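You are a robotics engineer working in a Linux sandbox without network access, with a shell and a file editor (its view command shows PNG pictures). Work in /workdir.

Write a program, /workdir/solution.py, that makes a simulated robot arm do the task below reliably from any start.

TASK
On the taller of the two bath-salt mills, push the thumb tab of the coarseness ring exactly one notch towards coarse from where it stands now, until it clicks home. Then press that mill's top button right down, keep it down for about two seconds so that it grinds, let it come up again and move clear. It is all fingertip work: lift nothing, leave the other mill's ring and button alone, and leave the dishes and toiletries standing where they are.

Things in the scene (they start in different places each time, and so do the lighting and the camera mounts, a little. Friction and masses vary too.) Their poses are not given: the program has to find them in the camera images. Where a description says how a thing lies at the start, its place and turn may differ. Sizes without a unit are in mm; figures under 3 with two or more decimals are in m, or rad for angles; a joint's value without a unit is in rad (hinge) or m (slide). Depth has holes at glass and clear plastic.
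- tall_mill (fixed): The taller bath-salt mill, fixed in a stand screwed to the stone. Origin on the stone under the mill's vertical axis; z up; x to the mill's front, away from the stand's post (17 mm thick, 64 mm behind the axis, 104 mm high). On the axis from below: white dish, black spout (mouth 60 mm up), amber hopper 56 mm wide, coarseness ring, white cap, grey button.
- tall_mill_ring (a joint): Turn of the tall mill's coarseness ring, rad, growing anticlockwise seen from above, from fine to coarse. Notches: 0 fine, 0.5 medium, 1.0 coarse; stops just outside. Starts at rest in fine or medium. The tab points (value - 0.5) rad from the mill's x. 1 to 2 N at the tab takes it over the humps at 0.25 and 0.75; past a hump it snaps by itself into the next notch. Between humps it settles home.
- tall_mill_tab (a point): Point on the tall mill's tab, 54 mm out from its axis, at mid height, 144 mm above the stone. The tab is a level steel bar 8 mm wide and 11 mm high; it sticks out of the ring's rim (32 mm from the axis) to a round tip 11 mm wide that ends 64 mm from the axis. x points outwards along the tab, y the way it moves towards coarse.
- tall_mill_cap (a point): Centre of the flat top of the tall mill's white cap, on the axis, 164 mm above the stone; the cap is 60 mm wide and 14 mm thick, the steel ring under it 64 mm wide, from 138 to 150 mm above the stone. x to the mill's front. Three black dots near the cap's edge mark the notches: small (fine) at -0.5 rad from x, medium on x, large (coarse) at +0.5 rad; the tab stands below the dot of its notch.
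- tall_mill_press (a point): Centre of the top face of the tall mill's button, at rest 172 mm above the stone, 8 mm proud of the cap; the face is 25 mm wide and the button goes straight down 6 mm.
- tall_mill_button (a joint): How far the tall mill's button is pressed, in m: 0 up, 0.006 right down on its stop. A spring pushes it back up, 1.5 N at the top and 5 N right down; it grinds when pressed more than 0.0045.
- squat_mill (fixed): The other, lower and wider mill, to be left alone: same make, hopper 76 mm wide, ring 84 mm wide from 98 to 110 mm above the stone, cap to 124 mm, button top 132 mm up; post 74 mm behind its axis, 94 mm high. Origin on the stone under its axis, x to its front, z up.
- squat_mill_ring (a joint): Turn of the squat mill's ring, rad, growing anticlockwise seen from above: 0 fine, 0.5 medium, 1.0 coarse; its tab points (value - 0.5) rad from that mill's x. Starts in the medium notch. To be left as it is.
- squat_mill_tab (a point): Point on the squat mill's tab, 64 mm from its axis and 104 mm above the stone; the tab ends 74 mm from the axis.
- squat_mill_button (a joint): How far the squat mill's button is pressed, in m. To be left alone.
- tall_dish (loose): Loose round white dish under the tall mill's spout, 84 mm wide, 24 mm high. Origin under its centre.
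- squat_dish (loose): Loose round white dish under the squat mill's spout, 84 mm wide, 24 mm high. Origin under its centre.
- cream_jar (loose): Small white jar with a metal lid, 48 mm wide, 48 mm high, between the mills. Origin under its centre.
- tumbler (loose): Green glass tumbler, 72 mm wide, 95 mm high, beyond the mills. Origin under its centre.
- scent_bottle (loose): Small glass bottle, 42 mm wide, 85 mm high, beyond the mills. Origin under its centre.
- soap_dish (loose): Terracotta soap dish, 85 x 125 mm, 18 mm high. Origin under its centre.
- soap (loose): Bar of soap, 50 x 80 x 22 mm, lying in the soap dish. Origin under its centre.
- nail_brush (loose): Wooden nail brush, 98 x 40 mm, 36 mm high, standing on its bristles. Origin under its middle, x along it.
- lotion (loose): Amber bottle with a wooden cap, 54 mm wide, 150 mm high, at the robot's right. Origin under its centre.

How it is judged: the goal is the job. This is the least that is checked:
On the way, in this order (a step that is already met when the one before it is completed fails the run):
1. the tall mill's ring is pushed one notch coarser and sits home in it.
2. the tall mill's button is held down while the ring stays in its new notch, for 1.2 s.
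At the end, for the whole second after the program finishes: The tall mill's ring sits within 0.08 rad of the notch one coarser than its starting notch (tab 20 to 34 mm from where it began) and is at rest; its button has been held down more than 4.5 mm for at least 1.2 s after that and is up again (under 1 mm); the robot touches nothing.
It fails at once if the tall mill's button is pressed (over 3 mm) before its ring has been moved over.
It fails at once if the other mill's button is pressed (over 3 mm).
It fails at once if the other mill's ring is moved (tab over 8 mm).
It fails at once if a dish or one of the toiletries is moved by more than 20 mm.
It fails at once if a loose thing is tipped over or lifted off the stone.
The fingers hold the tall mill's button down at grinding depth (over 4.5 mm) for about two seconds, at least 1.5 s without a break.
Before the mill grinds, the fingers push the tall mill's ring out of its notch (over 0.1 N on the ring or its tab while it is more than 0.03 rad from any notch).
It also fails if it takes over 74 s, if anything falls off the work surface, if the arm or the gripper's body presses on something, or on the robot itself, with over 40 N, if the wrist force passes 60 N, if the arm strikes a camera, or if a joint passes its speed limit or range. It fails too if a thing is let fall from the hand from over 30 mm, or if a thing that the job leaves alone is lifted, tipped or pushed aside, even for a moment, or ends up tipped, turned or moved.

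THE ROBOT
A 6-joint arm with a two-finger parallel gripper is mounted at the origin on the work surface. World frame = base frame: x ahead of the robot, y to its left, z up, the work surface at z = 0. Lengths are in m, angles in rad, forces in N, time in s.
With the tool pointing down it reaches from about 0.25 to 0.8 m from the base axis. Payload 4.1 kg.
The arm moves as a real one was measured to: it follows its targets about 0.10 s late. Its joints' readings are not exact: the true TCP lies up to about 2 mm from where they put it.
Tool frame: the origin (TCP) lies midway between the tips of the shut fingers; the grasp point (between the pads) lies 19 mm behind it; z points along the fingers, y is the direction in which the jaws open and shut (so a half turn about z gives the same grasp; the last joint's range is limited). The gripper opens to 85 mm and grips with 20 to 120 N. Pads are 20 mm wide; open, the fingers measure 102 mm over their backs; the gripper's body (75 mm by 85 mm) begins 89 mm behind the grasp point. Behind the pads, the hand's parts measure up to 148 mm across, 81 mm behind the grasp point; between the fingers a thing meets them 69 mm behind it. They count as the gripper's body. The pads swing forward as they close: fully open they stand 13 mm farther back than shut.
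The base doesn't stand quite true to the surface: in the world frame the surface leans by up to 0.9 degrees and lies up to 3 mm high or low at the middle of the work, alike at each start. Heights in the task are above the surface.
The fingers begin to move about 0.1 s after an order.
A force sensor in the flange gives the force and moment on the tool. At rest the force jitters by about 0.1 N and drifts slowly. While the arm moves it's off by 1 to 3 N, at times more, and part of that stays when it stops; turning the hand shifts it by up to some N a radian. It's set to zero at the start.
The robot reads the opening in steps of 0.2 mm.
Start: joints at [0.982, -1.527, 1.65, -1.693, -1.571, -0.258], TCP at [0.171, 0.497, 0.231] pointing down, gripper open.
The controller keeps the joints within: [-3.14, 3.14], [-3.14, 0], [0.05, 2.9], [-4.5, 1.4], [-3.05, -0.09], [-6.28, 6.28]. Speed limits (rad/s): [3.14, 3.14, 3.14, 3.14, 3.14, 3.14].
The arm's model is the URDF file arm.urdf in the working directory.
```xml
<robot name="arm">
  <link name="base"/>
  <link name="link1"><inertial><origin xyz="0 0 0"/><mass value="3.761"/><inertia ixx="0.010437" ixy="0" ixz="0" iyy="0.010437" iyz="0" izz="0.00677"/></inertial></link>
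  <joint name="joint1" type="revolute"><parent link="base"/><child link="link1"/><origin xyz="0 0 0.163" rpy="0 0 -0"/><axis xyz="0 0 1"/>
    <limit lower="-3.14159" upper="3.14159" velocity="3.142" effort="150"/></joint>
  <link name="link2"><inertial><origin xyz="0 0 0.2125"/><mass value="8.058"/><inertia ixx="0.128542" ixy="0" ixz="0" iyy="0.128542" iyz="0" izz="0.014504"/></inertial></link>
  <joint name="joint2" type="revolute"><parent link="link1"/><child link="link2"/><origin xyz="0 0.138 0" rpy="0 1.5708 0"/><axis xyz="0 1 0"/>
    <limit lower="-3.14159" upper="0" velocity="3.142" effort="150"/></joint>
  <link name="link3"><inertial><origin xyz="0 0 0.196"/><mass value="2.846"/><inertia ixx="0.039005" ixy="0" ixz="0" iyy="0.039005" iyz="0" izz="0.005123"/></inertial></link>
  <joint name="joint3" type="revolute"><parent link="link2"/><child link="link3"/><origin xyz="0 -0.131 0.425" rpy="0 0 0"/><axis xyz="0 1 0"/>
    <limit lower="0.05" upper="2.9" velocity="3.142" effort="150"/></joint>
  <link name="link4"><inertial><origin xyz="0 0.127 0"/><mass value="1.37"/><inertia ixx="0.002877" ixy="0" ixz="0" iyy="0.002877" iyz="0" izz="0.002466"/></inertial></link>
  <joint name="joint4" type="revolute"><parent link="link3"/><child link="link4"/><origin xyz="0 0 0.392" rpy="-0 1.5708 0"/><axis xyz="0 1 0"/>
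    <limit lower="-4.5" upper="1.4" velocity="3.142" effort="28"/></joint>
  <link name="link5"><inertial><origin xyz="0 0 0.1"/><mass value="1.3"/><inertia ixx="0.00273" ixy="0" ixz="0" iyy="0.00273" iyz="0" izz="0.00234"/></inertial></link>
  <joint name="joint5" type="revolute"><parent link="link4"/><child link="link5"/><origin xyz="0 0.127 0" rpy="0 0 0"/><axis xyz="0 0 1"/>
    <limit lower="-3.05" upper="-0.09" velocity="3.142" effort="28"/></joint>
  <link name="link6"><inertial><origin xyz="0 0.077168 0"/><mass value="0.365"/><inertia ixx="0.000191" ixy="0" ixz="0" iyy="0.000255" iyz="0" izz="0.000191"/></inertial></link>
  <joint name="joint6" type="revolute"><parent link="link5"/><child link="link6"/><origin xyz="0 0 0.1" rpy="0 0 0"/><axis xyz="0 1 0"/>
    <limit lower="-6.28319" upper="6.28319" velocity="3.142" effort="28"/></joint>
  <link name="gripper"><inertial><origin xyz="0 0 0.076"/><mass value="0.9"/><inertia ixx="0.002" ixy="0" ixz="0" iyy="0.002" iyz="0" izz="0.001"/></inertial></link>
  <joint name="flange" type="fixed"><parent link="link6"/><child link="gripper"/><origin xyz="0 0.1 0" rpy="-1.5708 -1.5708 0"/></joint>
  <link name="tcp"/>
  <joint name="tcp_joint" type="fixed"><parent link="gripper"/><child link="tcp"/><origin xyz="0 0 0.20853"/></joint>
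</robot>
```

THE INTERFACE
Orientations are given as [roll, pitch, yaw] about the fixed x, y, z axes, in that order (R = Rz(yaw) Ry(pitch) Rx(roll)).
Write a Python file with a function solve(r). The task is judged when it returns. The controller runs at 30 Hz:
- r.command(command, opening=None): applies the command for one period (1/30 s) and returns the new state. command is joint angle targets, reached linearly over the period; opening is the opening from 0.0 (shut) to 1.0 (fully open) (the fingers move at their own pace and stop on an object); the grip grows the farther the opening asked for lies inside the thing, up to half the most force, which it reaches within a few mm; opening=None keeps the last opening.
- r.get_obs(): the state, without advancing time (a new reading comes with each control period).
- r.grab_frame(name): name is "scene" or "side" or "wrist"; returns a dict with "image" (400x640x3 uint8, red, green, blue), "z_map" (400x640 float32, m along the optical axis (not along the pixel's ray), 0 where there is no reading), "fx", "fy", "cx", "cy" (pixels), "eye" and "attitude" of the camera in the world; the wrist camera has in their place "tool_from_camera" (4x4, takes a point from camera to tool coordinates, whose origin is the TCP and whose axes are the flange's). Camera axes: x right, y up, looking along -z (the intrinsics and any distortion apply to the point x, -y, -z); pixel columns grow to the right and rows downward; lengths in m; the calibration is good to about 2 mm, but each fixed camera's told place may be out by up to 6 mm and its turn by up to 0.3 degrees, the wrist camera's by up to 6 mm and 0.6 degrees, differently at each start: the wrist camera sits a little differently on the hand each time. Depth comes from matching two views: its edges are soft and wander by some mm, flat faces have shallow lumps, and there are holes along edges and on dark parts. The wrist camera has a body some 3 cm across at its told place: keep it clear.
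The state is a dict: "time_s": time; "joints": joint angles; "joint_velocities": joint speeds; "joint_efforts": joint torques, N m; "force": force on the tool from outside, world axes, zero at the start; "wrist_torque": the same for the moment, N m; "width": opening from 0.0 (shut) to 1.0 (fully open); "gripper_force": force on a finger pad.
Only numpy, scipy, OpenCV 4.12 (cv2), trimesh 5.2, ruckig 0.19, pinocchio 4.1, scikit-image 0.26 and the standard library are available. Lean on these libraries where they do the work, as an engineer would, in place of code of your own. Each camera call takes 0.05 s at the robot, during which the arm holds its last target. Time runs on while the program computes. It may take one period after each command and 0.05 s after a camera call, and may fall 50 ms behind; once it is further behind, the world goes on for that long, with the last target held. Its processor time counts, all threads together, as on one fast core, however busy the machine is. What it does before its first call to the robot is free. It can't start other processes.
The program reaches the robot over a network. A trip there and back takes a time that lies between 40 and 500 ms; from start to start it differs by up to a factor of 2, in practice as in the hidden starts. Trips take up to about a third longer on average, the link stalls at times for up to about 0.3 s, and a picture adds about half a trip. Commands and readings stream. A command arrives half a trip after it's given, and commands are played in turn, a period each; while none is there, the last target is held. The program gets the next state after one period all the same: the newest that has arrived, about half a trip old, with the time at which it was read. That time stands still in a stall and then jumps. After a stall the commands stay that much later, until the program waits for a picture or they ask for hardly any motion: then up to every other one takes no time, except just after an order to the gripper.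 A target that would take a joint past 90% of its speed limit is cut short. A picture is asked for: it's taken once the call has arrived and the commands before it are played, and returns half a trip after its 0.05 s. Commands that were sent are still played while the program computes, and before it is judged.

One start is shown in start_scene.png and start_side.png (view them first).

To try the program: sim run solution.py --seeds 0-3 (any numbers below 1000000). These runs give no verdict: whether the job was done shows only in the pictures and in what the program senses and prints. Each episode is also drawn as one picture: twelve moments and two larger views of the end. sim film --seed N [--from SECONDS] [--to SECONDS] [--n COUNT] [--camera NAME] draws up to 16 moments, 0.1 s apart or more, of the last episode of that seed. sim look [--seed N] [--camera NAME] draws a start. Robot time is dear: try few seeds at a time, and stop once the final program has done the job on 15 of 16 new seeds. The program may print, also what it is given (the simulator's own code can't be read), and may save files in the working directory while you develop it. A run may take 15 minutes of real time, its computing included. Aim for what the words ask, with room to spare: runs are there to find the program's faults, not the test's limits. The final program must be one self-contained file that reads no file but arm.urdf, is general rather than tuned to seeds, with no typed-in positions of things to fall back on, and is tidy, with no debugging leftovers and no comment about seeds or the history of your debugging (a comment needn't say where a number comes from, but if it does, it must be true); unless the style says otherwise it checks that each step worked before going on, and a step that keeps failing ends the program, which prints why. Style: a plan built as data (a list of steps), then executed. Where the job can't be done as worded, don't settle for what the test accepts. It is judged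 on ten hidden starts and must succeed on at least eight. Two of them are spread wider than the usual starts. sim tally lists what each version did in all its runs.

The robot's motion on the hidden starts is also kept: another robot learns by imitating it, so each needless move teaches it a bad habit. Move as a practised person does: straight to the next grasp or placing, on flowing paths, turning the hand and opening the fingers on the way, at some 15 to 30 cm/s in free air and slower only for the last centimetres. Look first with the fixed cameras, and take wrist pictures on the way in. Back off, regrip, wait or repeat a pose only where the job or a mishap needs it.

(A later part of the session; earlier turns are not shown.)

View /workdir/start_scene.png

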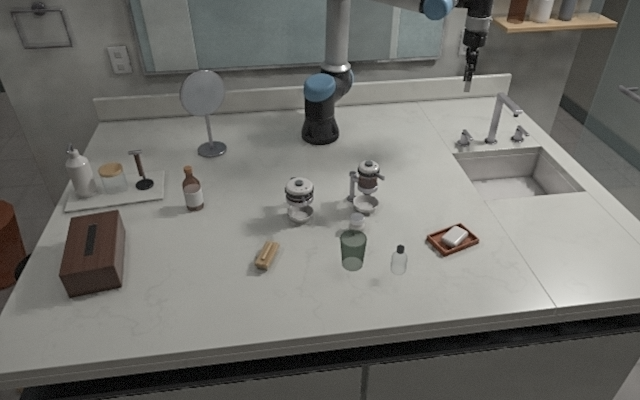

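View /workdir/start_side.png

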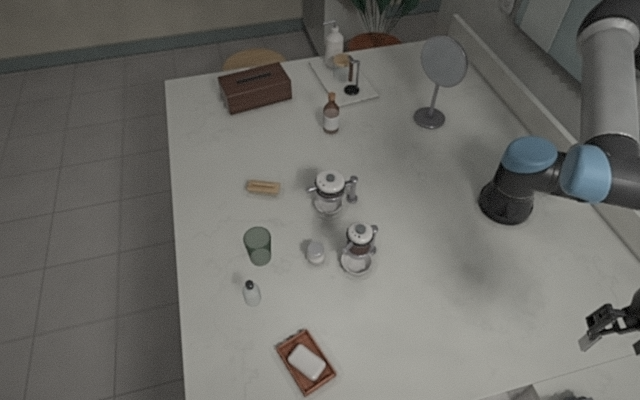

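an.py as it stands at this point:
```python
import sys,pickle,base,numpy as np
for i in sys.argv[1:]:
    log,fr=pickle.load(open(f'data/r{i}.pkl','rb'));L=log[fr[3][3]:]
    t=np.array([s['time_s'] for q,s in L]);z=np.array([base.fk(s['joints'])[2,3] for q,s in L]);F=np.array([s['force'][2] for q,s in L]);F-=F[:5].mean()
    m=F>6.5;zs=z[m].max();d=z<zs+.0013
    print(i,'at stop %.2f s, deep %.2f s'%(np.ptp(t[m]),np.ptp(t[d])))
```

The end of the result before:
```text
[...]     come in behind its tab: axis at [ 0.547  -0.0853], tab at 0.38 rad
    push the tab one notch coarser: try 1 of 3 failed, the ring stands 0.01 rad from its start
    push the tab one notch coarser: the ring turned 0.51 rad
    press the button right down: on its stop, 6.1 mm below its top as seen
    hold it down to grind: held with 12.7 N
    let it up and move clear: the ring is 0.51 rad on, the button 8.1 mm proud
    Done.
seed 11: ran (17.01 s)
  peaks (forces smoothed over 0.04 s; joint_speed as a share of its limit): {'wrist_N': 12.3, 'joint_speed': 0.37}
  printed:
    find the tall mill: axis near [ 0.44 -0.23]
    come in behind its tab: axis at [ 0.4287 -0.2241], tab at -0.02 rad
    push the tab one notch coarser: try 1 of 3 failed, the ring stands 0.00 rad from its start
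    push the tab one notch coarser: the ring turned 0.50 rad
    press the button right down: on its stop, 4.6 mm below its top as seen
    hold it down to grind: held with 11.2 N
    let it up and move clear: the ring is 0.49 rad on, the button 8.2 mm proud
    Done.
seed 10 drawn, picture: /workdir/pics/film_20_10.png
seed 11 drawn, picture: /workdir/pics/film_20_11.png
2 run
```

```bash
cd /workdir; cat solution.py tail.py > dev.py; sim run dev.py --seeds 12-13 | tee o.txt; python an.py $(awk '$1=="log"{print $2}' o.txt)
```

```text
seed 12: ran (13.74 s, 0.12 s of it while the program computed)
  peaks (forces smoothed over 0.04 s; joint_speed as a share of its limit): {'wrist_N': 14.44, 'joint_speed': 0.28}
  printed:
    find the tall mill: axis near [0.443 0.275]
    come in behind its tab: axis at [0.4381 0.2746], tab at -0.10 rad
    push the tab one notch coarser: the ring turned 0.49 rad
    press the button right down: on its stop, 7.1 mm below its top as seen
    hold it down to grind: held with 13.6 N
    let it up and move clear: the ring is 0.49 rad on, the button 8.0 mm proud
    Done.
    log 14843
seed 13: ran (14.63 s, 0.12 s of it while the program computed)
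  peaks (forces smoothed over 0.04 s; joint_speed as a share of its limit): {'wrist_N': 12.96, 'joint_speed': 0.21}
  printed:
    find the tall mill: axis near [ 0.578 -0.027]
    come in behind its tab: axis at [ 0.5764 -0.0332], tab at -0.66 rad
    push the tab one notch coarser: the ring turned 0.50 rad
    press the button right down: on its stop, 6.5 mm below its top as seen
    hold it down to grind: held with 12.6 N
    let it up and move clear: the ring is 0.49 rad on, the button 7.9 mm proud
    Done.
    log 14842
seed 12 drawn, picture: /workdir/pics/film_22_12.png
seed 13 drawn, picture: /workdir/pics/film_22_13.png
2 run
14843 at stop 2.08 s, deep 2.36 s
14842 at stop 1.99 s, deep 2.24 s
```

```bash
cd /workdir; sim run solution.py --seeds 100-115; sim tally
```

```text
seed 100: ran (12.47 s)
  peaks (forces smoothed over 0.04 s; joint_speed as a share of its limit): {'wrist_N': 13.28, 'joint_speed': 0.35}
  printed:
    find the tall mill: axis near [0.412 0.141]
    come in behind its tab: axis at [0.4062 0.1382], tab at 0.29 rad
    push the tab one notch coarser: the ring turned 0.50 rad
    press the button right down: on its stop, 6.2 mm below its top as seen
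    hold it down to grind: held with 12.1 N
    let it up and move clear: the ring is 0.49 rad on, the button 8.0 mm proud
    Done.
seed 101: ran (13.22 s, 0.06 s of it while the program computed)
  peaks (forces smoothed over 0.04 s; joint_speed as a share of its limit): {'wrist_N': 16.06, 'joint_speed': 0.35}
  printed:
    find the tall mill: axis near [0.413 0.101]
    come in behind its tab: axis at [0.411  0.0985], tab at 0.27 rad
    push the tab one notch coarser: the ring turned 0.50 rad
    press the button right down: on its stop, 5.1 mm below its top as seen
    hold it down to grind: held with 15.3 N
    let it up and move clear: the ring is 0.50 rad on, the button 8.1 mm proud
    Done.
seed 102: ran (13.17 s, 0.05 s of it while the program computed)
  peaks (forces smoothed over 0.04 s; joint_speed as a share of its limit): {'wrist_N': 15.36, 'joint_speed': 0.2}
  printed:
    find the tall mill: axis near [0.519 0.118]
    come in behind its tab: axis at [0.5166 0.1196], tab at -0.80 rad
    push the tab one notch coarser: the ring turned 0.51 rad
    press the button right down: on its stop, 5.6 mm below its top as seen
    hold it down to grind: held with 14.6 N
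    let it up and move clear: the ring is 0.50 rad on, the button 8.1 mm proud
    Done.
seed 103: ran (13.66 s, 0.06 s of it while the program computed)
  peaks (forces smoothed over 0.04 s; joint_speed as a share of its limit): {'wrist_N': 14.64, 'joint_speed': 0.31}
  printed:
    find the tall mill: axis near [ 0.432 -0.121]
    come in behind its tab: axis at [ 0.432  -0.1279], tab at -0.02 rad
    push the tab one notch coarser: the ring turned 0.51 rad
    press the button right down: on its stop, 5.7 mm below its top as seen
    hold it down to grind: held with 13.8 N
    let it up and move clear: the ring is 0.51 rad on, the button 8.0 mm proud
    Done.
seed 104: ran (13.57 s)
  peaks (forces smoothed over 0.04 s; joint_speed as a share of its limit): {'wrist_N': 14.27, 'joint_speed': 0.27}
  printed:
    find the tall mill: axis near [ 0.428 -0.188]
    come in behind its tab: axis at [ 0.4234 -0.1978], tab at -0.27 rad
    push the tab one notch coarser: the ring turned 0.50 rad
    press the button right down: on its stop, 5.9 mm below its top as seen
    hold it down to grind: held with 13.8 N
    let it up and move clear: the ring is 0.48 rad on, the button 8.2 mm proud
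    Done.
seed 105: ran (13.45 s, 0.05 s of it while the program computed)
  peaks (forces smoothed over 0.04 s; joint_speed as a share of its limit): {'wrist_N': 11.88, 'joint_speed': 0.37}
  printed:
    find the tall mill: axis near [ 0.463 -0.058]
    come in behind its tab: axis at [ 0.4633 -0.0592], tab at 0.61 rad
    push the tab one notch coarser: the ring turned 0.50 rad
    press the button right down: on its stop, 7.1 mm below its top as seen
    hold it down to grind: held with 11.1 N
    let it up and move clear: the ring is 0.50 rad on, the button 8.3 mm proud
    Done.
seed 106: ran (12.18 s, 0.05 s of it while the program computed)
  peaks (forces smoothed over 0.04 s; joint_speed as a share of its limit): {'wrist_N': 12.53, 'joint_speed': 0.33}
  printed:
    find the tall mill: axis near [0.449 0.204]
    come in behind its tab: axis at [0.446  0.2023], tab at 0.21 rad
    push the tab one notch coarser: the ring turned 0.51 rad
    press the button right down: on its stop, 7.4 mm below its top as seen
    hold it down to grind: held with 11.6 N
    let it up and move clear: the ring is 0.50 rad on, the button 8.0 mm proud
    Done.
seed 107: ran (13.86 s, 0.07 s of it while the program computed)
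  peaks (forces smoothed over 0.04 s; joint_speed as a share of its limit): {'wrist_N': 13.3, 'joint_speed': 0.32}
  printed:
    find the tall mill: axis near [ 0.451 -0.115]
    come in behind its tab: axis at [ 0.446  -0.1212], tab at 0.14 rad
    push the tab one notch coarser: the ring turned 0.51 rad
    press the button right down: on its stop, 5.9 mm below its top as seen
    hold it down to grind: held with 12.3 N
    let it up and move clear: the ring is 0.50 rad on, the button 8.2 mm proud
    Done.
seed 108: ran (12.57 s, 0.06 s of it while the program computed)
  peaks (forces smoothed over 0.04 s; joint_speed as a share of its limit): {'wrist_N': 12.12, 'joint_speed': 0.27}
  printed:
    find the tall mill: axis near [0.453 0.211]
    come in behind its tab: axis at [0.4463 0.208 ], tab at -0.05 rad
    push the tab one notch coarser: the ring turned 0.49 rad
    press the button right down: on its stop, 6.9 mm below its top as seen
    hold it down to grind: held with 11.3 N
    let it up and move clear: the ring is 0.49 rad on, the button 7.9 mm proud
    Done.
seed 109: ran (15.32 s, 0.06 s of it while the program computed)
  peaks (forces smoothed over 0.04 s; joint_speed as a share of its limit): {'wrist_N': 12.26, 'joint_speed': 0.27}
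  printed:
    find the tall mill: axis near [ 0.437 -0.234]
    come in behind its tab: axis at [ 0.4359 -0.2449], tab at -0.64 rad
    push the tab one notch coarser: the ring turned 0.50 rad
    press the button right down: on its stop, 7.8 mm below its top as seen
    hold it down to grind: held with 11.9 N
    let it up and move clear: the ring is 0.51 rad on, the button 8.1 mm proud
    Done.
seed 110: ran (14.23 s)
  peaks (forces smoothed over 0.04 s; joint_speed as a share of its limit): {'wrist_N': 11.71, 'joint_speed': 0.27}
  printed:
    find the tall mill: axis near [ 0.556 -0.197]
    come in behind its tab: axis at [ 0.551  -0.2009], tab at -0.18 rad
    push the tab one notch coarser: the ring turned 0.50 rad
    press the button right down: on its stop, 7.6 mm below its top as seen
    hold it down to grind: held with 11.1 N
    let it up and move clear: the ring is 0.51 rad on, the button 7.9 mm proud
    Done.
seed 111: ran (13.25 s)
  peaks (forces smoothed over 0.04 s; joint_speed as a share of its limit): {'wrist_N': 9.97, 'joint_speed': 0.18}
  printed:
    find the tall mill: axis near [0.627 0.222]
    come in behind its tab: axis at [0.6217 0.2194], tab at -0.63 rad
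    push the tab one notch coarser: the ring turned 0.50 rad
    press the button right down: on its stop, 6.7 mm below its top as seen
    hold it down to grind: held with 9.5 N
    let it up and move clear: the ring is 0.49 rad on, the button 8.0 mm proud
    Done.
seed 112: ran (13.35 s)
  peaks (forces smoothed over 0.04 s; joint_speed as a share of its limit): {'wrist_N': 12.25, 'joint_speed': 0.18}
  printed:
    find the tall mill: axis near [0.505 0.242]
    come in behind its tab: axis at [0.5051 0.2433], tab at -0.55 rad
    push the tab one notch coarser: the ring turned 0.51 rad
    press the button right down: on its stop, 5.2 mm below its top as seen
    hold it down to grind: held with 11.7 N
    let it up and move clear: the ring is 0.51 rad on, the button 8.0 mm proud
    Done.
seed 113: ran (14.17 s)
  peaks (forces smoothed over 0.04 s; joint_speed as a share of its limit): {'wrist_N': 16.58, 'joint_speed': 0.26}
  printed:
    find the tall mill: axis near [ 0.534 -0.041]
    come in behind its tab: axis at [ 0.532  -0.0461], tab at -0.15 rad
    push the tab one notch coarser: the ring turned 0.51 rad
    press the button right down: on its stop, 5.1 mm below its top as seen
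    hold it down to grind: held with 15.3 N
    let it up and move clear: the ring is 0.51 rad on, the button 8.0 mm proud
    Done.
seed 114: ran (13.09 s)
  peaks (forces smoothed over 0.04 s; joint_speed as a share of its limit): {'wrist_N': 12.96, 'joint_speed': 0.24}
  printed:
    find the tall mill: axis near [ 0.515 -0.182]
    come in behind its tab: axis at [ 0.5114 -0.1919], tab at -0.46 rad
    push the tab one notch coarser: the ring turned 0.49 rad
    press the button right down: on its stop, 8.1 mm below its top as seen
    hold it down to grind: held with 12.3 N
    let it up and move clear: the ring is 0.48 rad on, the button 8.1 mm proud
    Done.
seed 115: ran (13.11 s)
  peaks (forces smoothed over 0.04 s; joint_speed as a share of its limit): {'wrist_N': 11.89, 'joint_speed': 0.38}
  printed:
    find the tall mill: axis near [ 0.553 -0.111]
    come in behind its tab: axis at [ 0.5436 -0.1087], tab at 0.99 rad
    push the tab one notch coarser: the ring turned 0.50 rad
    press the button right down: on its stop, 8.9 mm below its top as seen
    hold it down to grind: held with 10.7 N
    let it up and move clear: the ring is 0.50 rad on, the button 8.1 mm proud
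    Done.
seed 100 drawn, picture: /workdir/pics/film_38_100.png
seed 101 drawn, picture: /workdir/pics/film_38_101.png
seed 102 drawn, picture: /workdir/pics/film_38_102.png
seed 103 drawn, picture: /workdir/pics/film_38_103.png
seed 104 drawn, picture: /workdir/pics/film_38_104.png
seed 105 drawn, picture: /workdir/pics/film_38_105.png
seed 106 drawn, picture: /workdir/pics/film_38_106.png
seed 107 drawn, picture: /workdir/pics/film_38_107.png
seed 108 drawn, picture: /workdir/pics/film_38_108.png
seed 109 drawn, picture: /workdir/pics/film_38_109.png
seed 110 drawn, picture: /workdir/pics/film_38_110.png
seed 111 drawn, picture: /workdir/pics/film_38_111.png
seed 112 drawn, picture: /workdir/pics/film_38_112.png
seed 113 drawn, picture: /workdir/pics/film_38_113.png
seed 114 drawn, picture: /workdir/pics/film_38_114.png
seed 115 drawn, picture: /workdir/pics/film_38_115.png
16 run
version 1, cap.py: 4 runs, on seeds 0-3; peak wrist force 0 N, highest fall 0 mm, largest shift of a thing to be left alone 0 mm
version 2, cap.py: 6 runs, on seeds 4-9; peak wrist force 5 N, highest fall 0 mm, largest shift of a thing to be left alone 0 mm
version 3, dev.py: 4 runs, on seeds 4-7; peak wrist force 18 N, highest fall 0 mm, largest shift of a thing to be left alone 0 mm
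version 4, dev.py: 4 runs, on seeds 0-3; peak wrist force 13 N, highest fall 0 mm, largest shift of a thing to be left alone 0 mm
version 5, fault.py: 2 runs, on seeds 10-11; peak wrist force 14 N, highest fall 0 mm, largest shift of a thing to be left alone 0 mm
version 6, dev.py: 2 runs, on seeds 12-13; peak wrist force 14 N, highest fall 0 mm, largest shift of a thing to be left alone 0 mm
version 7, solution.py as it stands: 16 runs, on seeds 100-115; peak wrist force 17 N, highest fall 0 mm, largest shift of a thing to be left alone 0 mm
```

```bash
cd /workdir; python -c "
import cv2,numpy as np
a=[cv2.resize(cv2.imread(f'pics/film_38_{i}.png')[675:][130:330,180:480],None,fx=1.4,fy=1.4) for i in range(100,116)]
cv2.imwrite('v.png',np.vstack([np.hstack(a[i:i+4]) for i in range(0,16,4)]))"; mkdir -p dev; mv cap.py base.py t*.py view.py plot.py an.py dev.py fault.py o.txt w.png data dev/; sed -n '20,66p;310,460p' solution.py
```

View /workdir/v.png

```text
UP = np.array([0.0, 0.0, 1.0, 0.0])

# The tall mill (m, rad, N).
CAP_HEIGHT = 0.164
BUTTON_PROUD = 0.008
BUTTON_TRAVEL = 0.006
GRIND_DEPTH = 0.0045
SPRING_FULL = 5.0
TAB_TOP_BELOW_CAP = 0.0145
KNOB_CENTRE = 0.0585        # from the axis to the centre of the tab's round tip
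KNOB_RADIUS = 0.0055
NOTCH = 0.5
NOTCH_TOLERANCE = 0.1       # of the tab's direction as the wrist camera reads it

# The hand's part in the job.
PAD_HALF_WIDTH = 0.010
TIP_BEYOND_EDGE = 0.0043    # the tips touch this far beyond their end in the depth picture
LOOK_HEIGHT = 0.200
PUSH_RADIUS = 0.054
PUSH_BELOW_CAP = 0.029
PUSH_RUN_UP = 0.006
PUSH_TURN = 0.43            # well past the hump; the ring snaps home from there
BUTTON_HOVER = 0.010
HEIGHT_DOUBT = 0.003        # how far the measured height of the button may be off
ARM_GIVE = 0.001            # allowance for the arm yielding under the button's force
TOUCH_FORCE = 0.9
STOP_FORCE = SPRING_FULL + 2.0
BUMP_FORCE = 30.0
GRIND_TIME = 2.0
RELEASE_DELAY = 0.55        # allowance for the lag of link and arm in letting go
CLEAR_RISE = 0.080

# Speeds (m/s) and the limits that shape every move.
FREE_SPEED = 0.28
NEAR_SPEED = 0.16
PUSH_SPEED = 0.06
PRESS_SPEED = 0.015
CREEP_SPEED = 0.001
PRESS_EASING = 0.12         # time constant (s) of the slowing towards the button's stop
ACCELERATION = 0.8
JERK = 6.0
METRES_PER_RAD = 0.2        # a turn of the hand is timed as a move this long


class StepFailed(Exception):
    """A step did not have its intended result."""

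    circle = least_squares(lambda c: np.linalg.norm(outline - c[:2], axis=1) - c[2],
                           np.r_[outline.mean(axis=0), 0.03], loss="cauchy", f_scale=0.0007).x
    require(abs(circle[2] - 0.03) < 0.004, "the cap in the wrist picture has the wrong width")

    radius, angle = polar(points, circle[:2])
    cap = np.median(z[(radius > 0.016) & (radius < 0.023)])
    on_button = radius < 0.009
    button = np.median(z[on_button]) if on_button.sum() > 20 else np.nan
    on_tab = (radius > 0.040) & (radius < 0.062) & (np.abs(z - cap + TAB_TOP_BELOW_CAP) < 0.005)
    require(on_tab.any(), "the wrist camera does not show the tab")
    peak = commonest(angle[on_tab], 0.06)
    off_peak = wrap(angle[on_tab] - peak)
    off_peak = off_peak[np.abs(off_peak) < 0.16]
    require(len(off_peak) > 100, "the wrist camera shows too little of the tab")
    return Mill(circle[:2], cap, peak + np.median(off_peak), button)


# ---------------------------------------------------------------------- steps

def push_pose(mill, travel, z):
    """Pose on the straight stroke that moves the tab, with the pads' edge leading.

    `travel` is -1 where the pads meet the tab and +1 where it has turned by PUSH_TURN.
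    """
    middle = mill.tab + PUSH_TURN / 2
    along = travel * KNOB_CENTRE * np.sin(PUSH_TURN / 2) - KNOB_RADIUS - PAD_HALF_WIDTH
    yaw = middle + np.pi / 2
    return np.r_[mill.centre + PUSH_RADIUS * heading(middle) + along * heading(yaw), z, yaw]


def behind_tab(mill, z):
    pose = push_pose(mill, -1, z)
    pose[:2] -= PUSH_RUN_UP * heading(pose[3])
    return pose


class Job:
    """The steps of the job and what they have found out."""

    def __init__(self, robot):
        self.robot = robot
        self.arm = Arm(robot)
        self.mill = None        # the mill as it stood at the start
        self.front = None       # rough direction of its front
        self.error = None       # mounting error of the wrist camera
        self.no_load = None     # upward force read with the fingers in free air

    def see_mill(self):
        frame = self.arm.look()
        if self.error is None:
            require(self.arm.state["width"] < 0.03, "the fingers are not shut")
            self.error = mount_error(frame)
        return measure_mill(frame, self.arm.tool(), self.error, self.mill.centre)

    def check_ring(self, seen):
        turn = wrap(seen.tab - self.mill.tab)
        require(abs(turn - NOTCH) < NOTCH_TOLERANCE, f"the ring stands {turn:.2f} rad from its start")
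        return turn

    def over_button(self, height):
        return np.r_[self.mill.centre, self.mill.cap + BUTTON_PROUD + height, self.arm.target[3]]

    def load(self):
        """Upward force of the button on the fingers."""
        return self.arm.state["force"][2] - self.no_load

    def find_mill(self, attempt):
        frames = [self.robot.grab_frame(name) for name in ("scene", "side")]
        centre, self.front, tab = survey(frames)
        self.mill = Mill(centre, CAP_HEIGHT, tab)
        return f"axis near {centre.round(3)}"

    def approach_tab(self, attempt):
        if attempt:  # the fingers may hide the tab: look from behind the fine notch
            self.mill.tab = self.front - NOTCH - 0.3 * (attempt - 1)
        self.arm.glide(Leg(behind_tab(self.mill, LOOK_HEIGHT), FREE_SPEED))
        self.mill = self.see_mill()
        return f"axis at {self.mill.centre.round(4)}, tab at {self.mill.tab:.2f} rad"

    def push_tab(self, attempt):
        arm, mill = self.arm, self.mill
        high = self.over_button(BUTTON_HOVER)[2]
        if attempt:  # push again only if the ring is still in its first notch
            arm.rise_to(high)
            seen = self.see_mill()
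            if abs(wrap(seen.tab - mill.tab)) > NOTCH / 2:
                turn = self.check_ring(seen)
                arm.glide(Leg(self.over_button(BUTTON_HOVER), NEAR_SPEED))
                return f"the ring turned {turn:.2f} rad"
        low = mill.cap - PUSH_BELOW_CAP - 0.002 * attempt
        travel = 1 + 0.15 * attempt
        end = push_pose(mill, travel, low)
        arm.glide(Leg(behind_tab(mill, high), NEAR_SPEED),
                  Leg(behind_tab(mill, low), NEAR_SPEED, blend=0.020),
                  Leg(end, PUSH_SPEED, blend=0.005),
                  Leg(push_pose(mill, travel, high), NEAR_SPEED, blend=0.001),
                  Leg(np.r_[mill.centre, high, end[3]], NEAR_SPEED, blend=0.015))
        return f"the ring turned {self.check_ring(self.see_mill()):.2f} rad"

    def press_button(self, attempt):
        """Go down until the button's stop is felt.

        Readings arrive late, so the hand only creeps once it is a button's
        travel below the last height at which it was known to be in free air.
        """
        arm = self.arm
        if attempt:
            arm.glide(Leg(self.over_button(BUTTON_HOVER), NEAR_SPEED))
            self.check_ring(self.see_mill())
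        top = self.over_button(0)[2]
        free = top + HEIGHT_DOUBT
        idle = [arm.state["force"][2]]
        self.no_load = idle[0]
        while self.load() < STOP_FORCE:
            require(arm.target[2] > top - BUTTON_TRAVEL - 2 * HEIGHT_DOUBT, "no stop was felt")
            if arm.height() > top + HEIGHT_DOUBT:
                idle.append(arm.state["force"][2])
                self.no_load = np.median(idle)
            elif self.load() < TOUCH_FORCE:
                free = arm.height()
            room = arm.target[2] - (free - BUTTON_TRAVEL - ARM_GIVE)
            arm.send(arm.target - UP * DT * np.clip(room / PRESS_EASING, CREEP_SPEED, PRESS_SPEED))
        stroke = free - arm.height()
        require(stroke > GRIND_DEPTH, f"the fingers were stopped after {stroke * 1000:.1f} mm")
        return f"on its stop, {(top - arm.height()) * 1000:.1f} mm below its top as seen"

    def grind(self, attempt):
        if attempt:
            self.press_button(attempt)
        until = self.arm.state["time_s"] + GRIND_TIME - RELEASE_DELAY
        while self.arm.state["time_s"] < until:
            self.arm.hold(DT)
            require(self.load() > SPRING_FULL, "the button came off its stop")
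        return f"held with {self.load():.1f} N"

    def move_clear(self, attempt):
        self.arm.rise_to(self.over_button(CLEAR_RISE)[2])
        seen = self.see_mill()
        turn = self.check_ring(seen)
        proud = seen.button - seen.cap
        require(proud > BUTTON_PROUD - 0.001, "the button has not come up")
        return f"the ring is {turn:.2f} rad on, the button {proud * 1000:.1f} mm proud"


class Step(NamedTuple):
    name: str
    run: Callable   # does the step and checks it; raises StepFailed
    tries: int


PLAN = [
```

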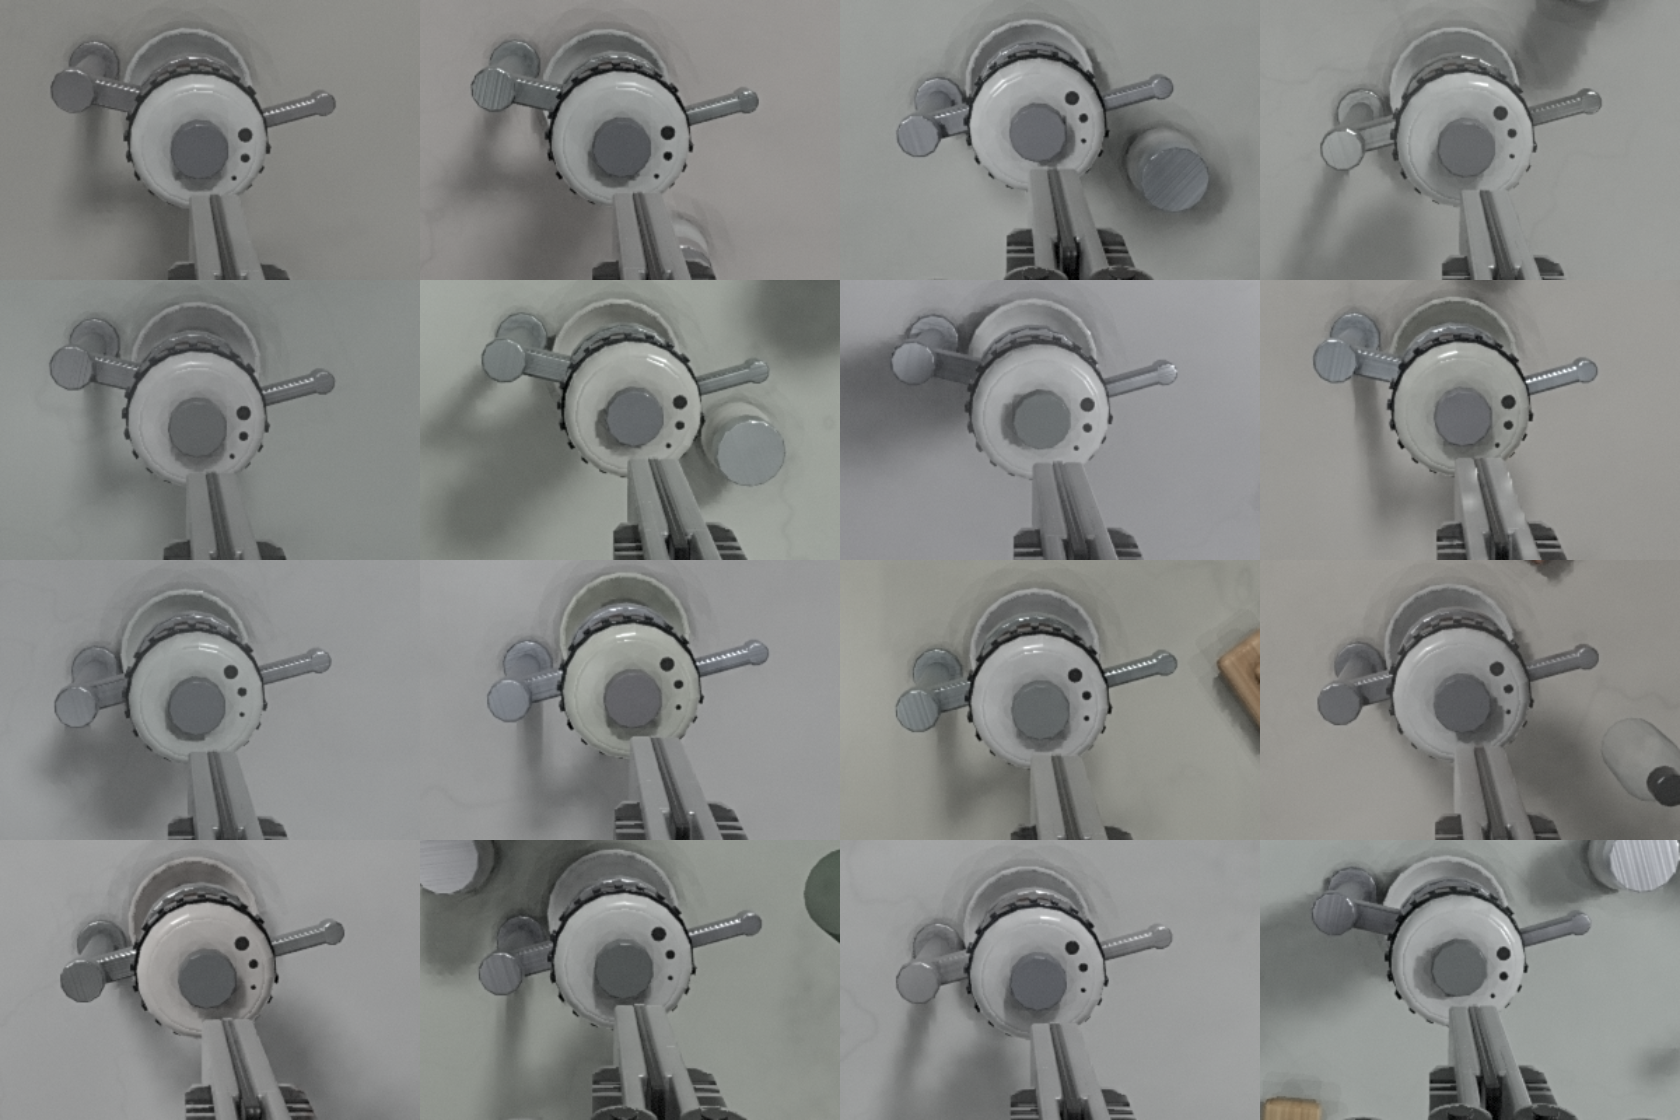

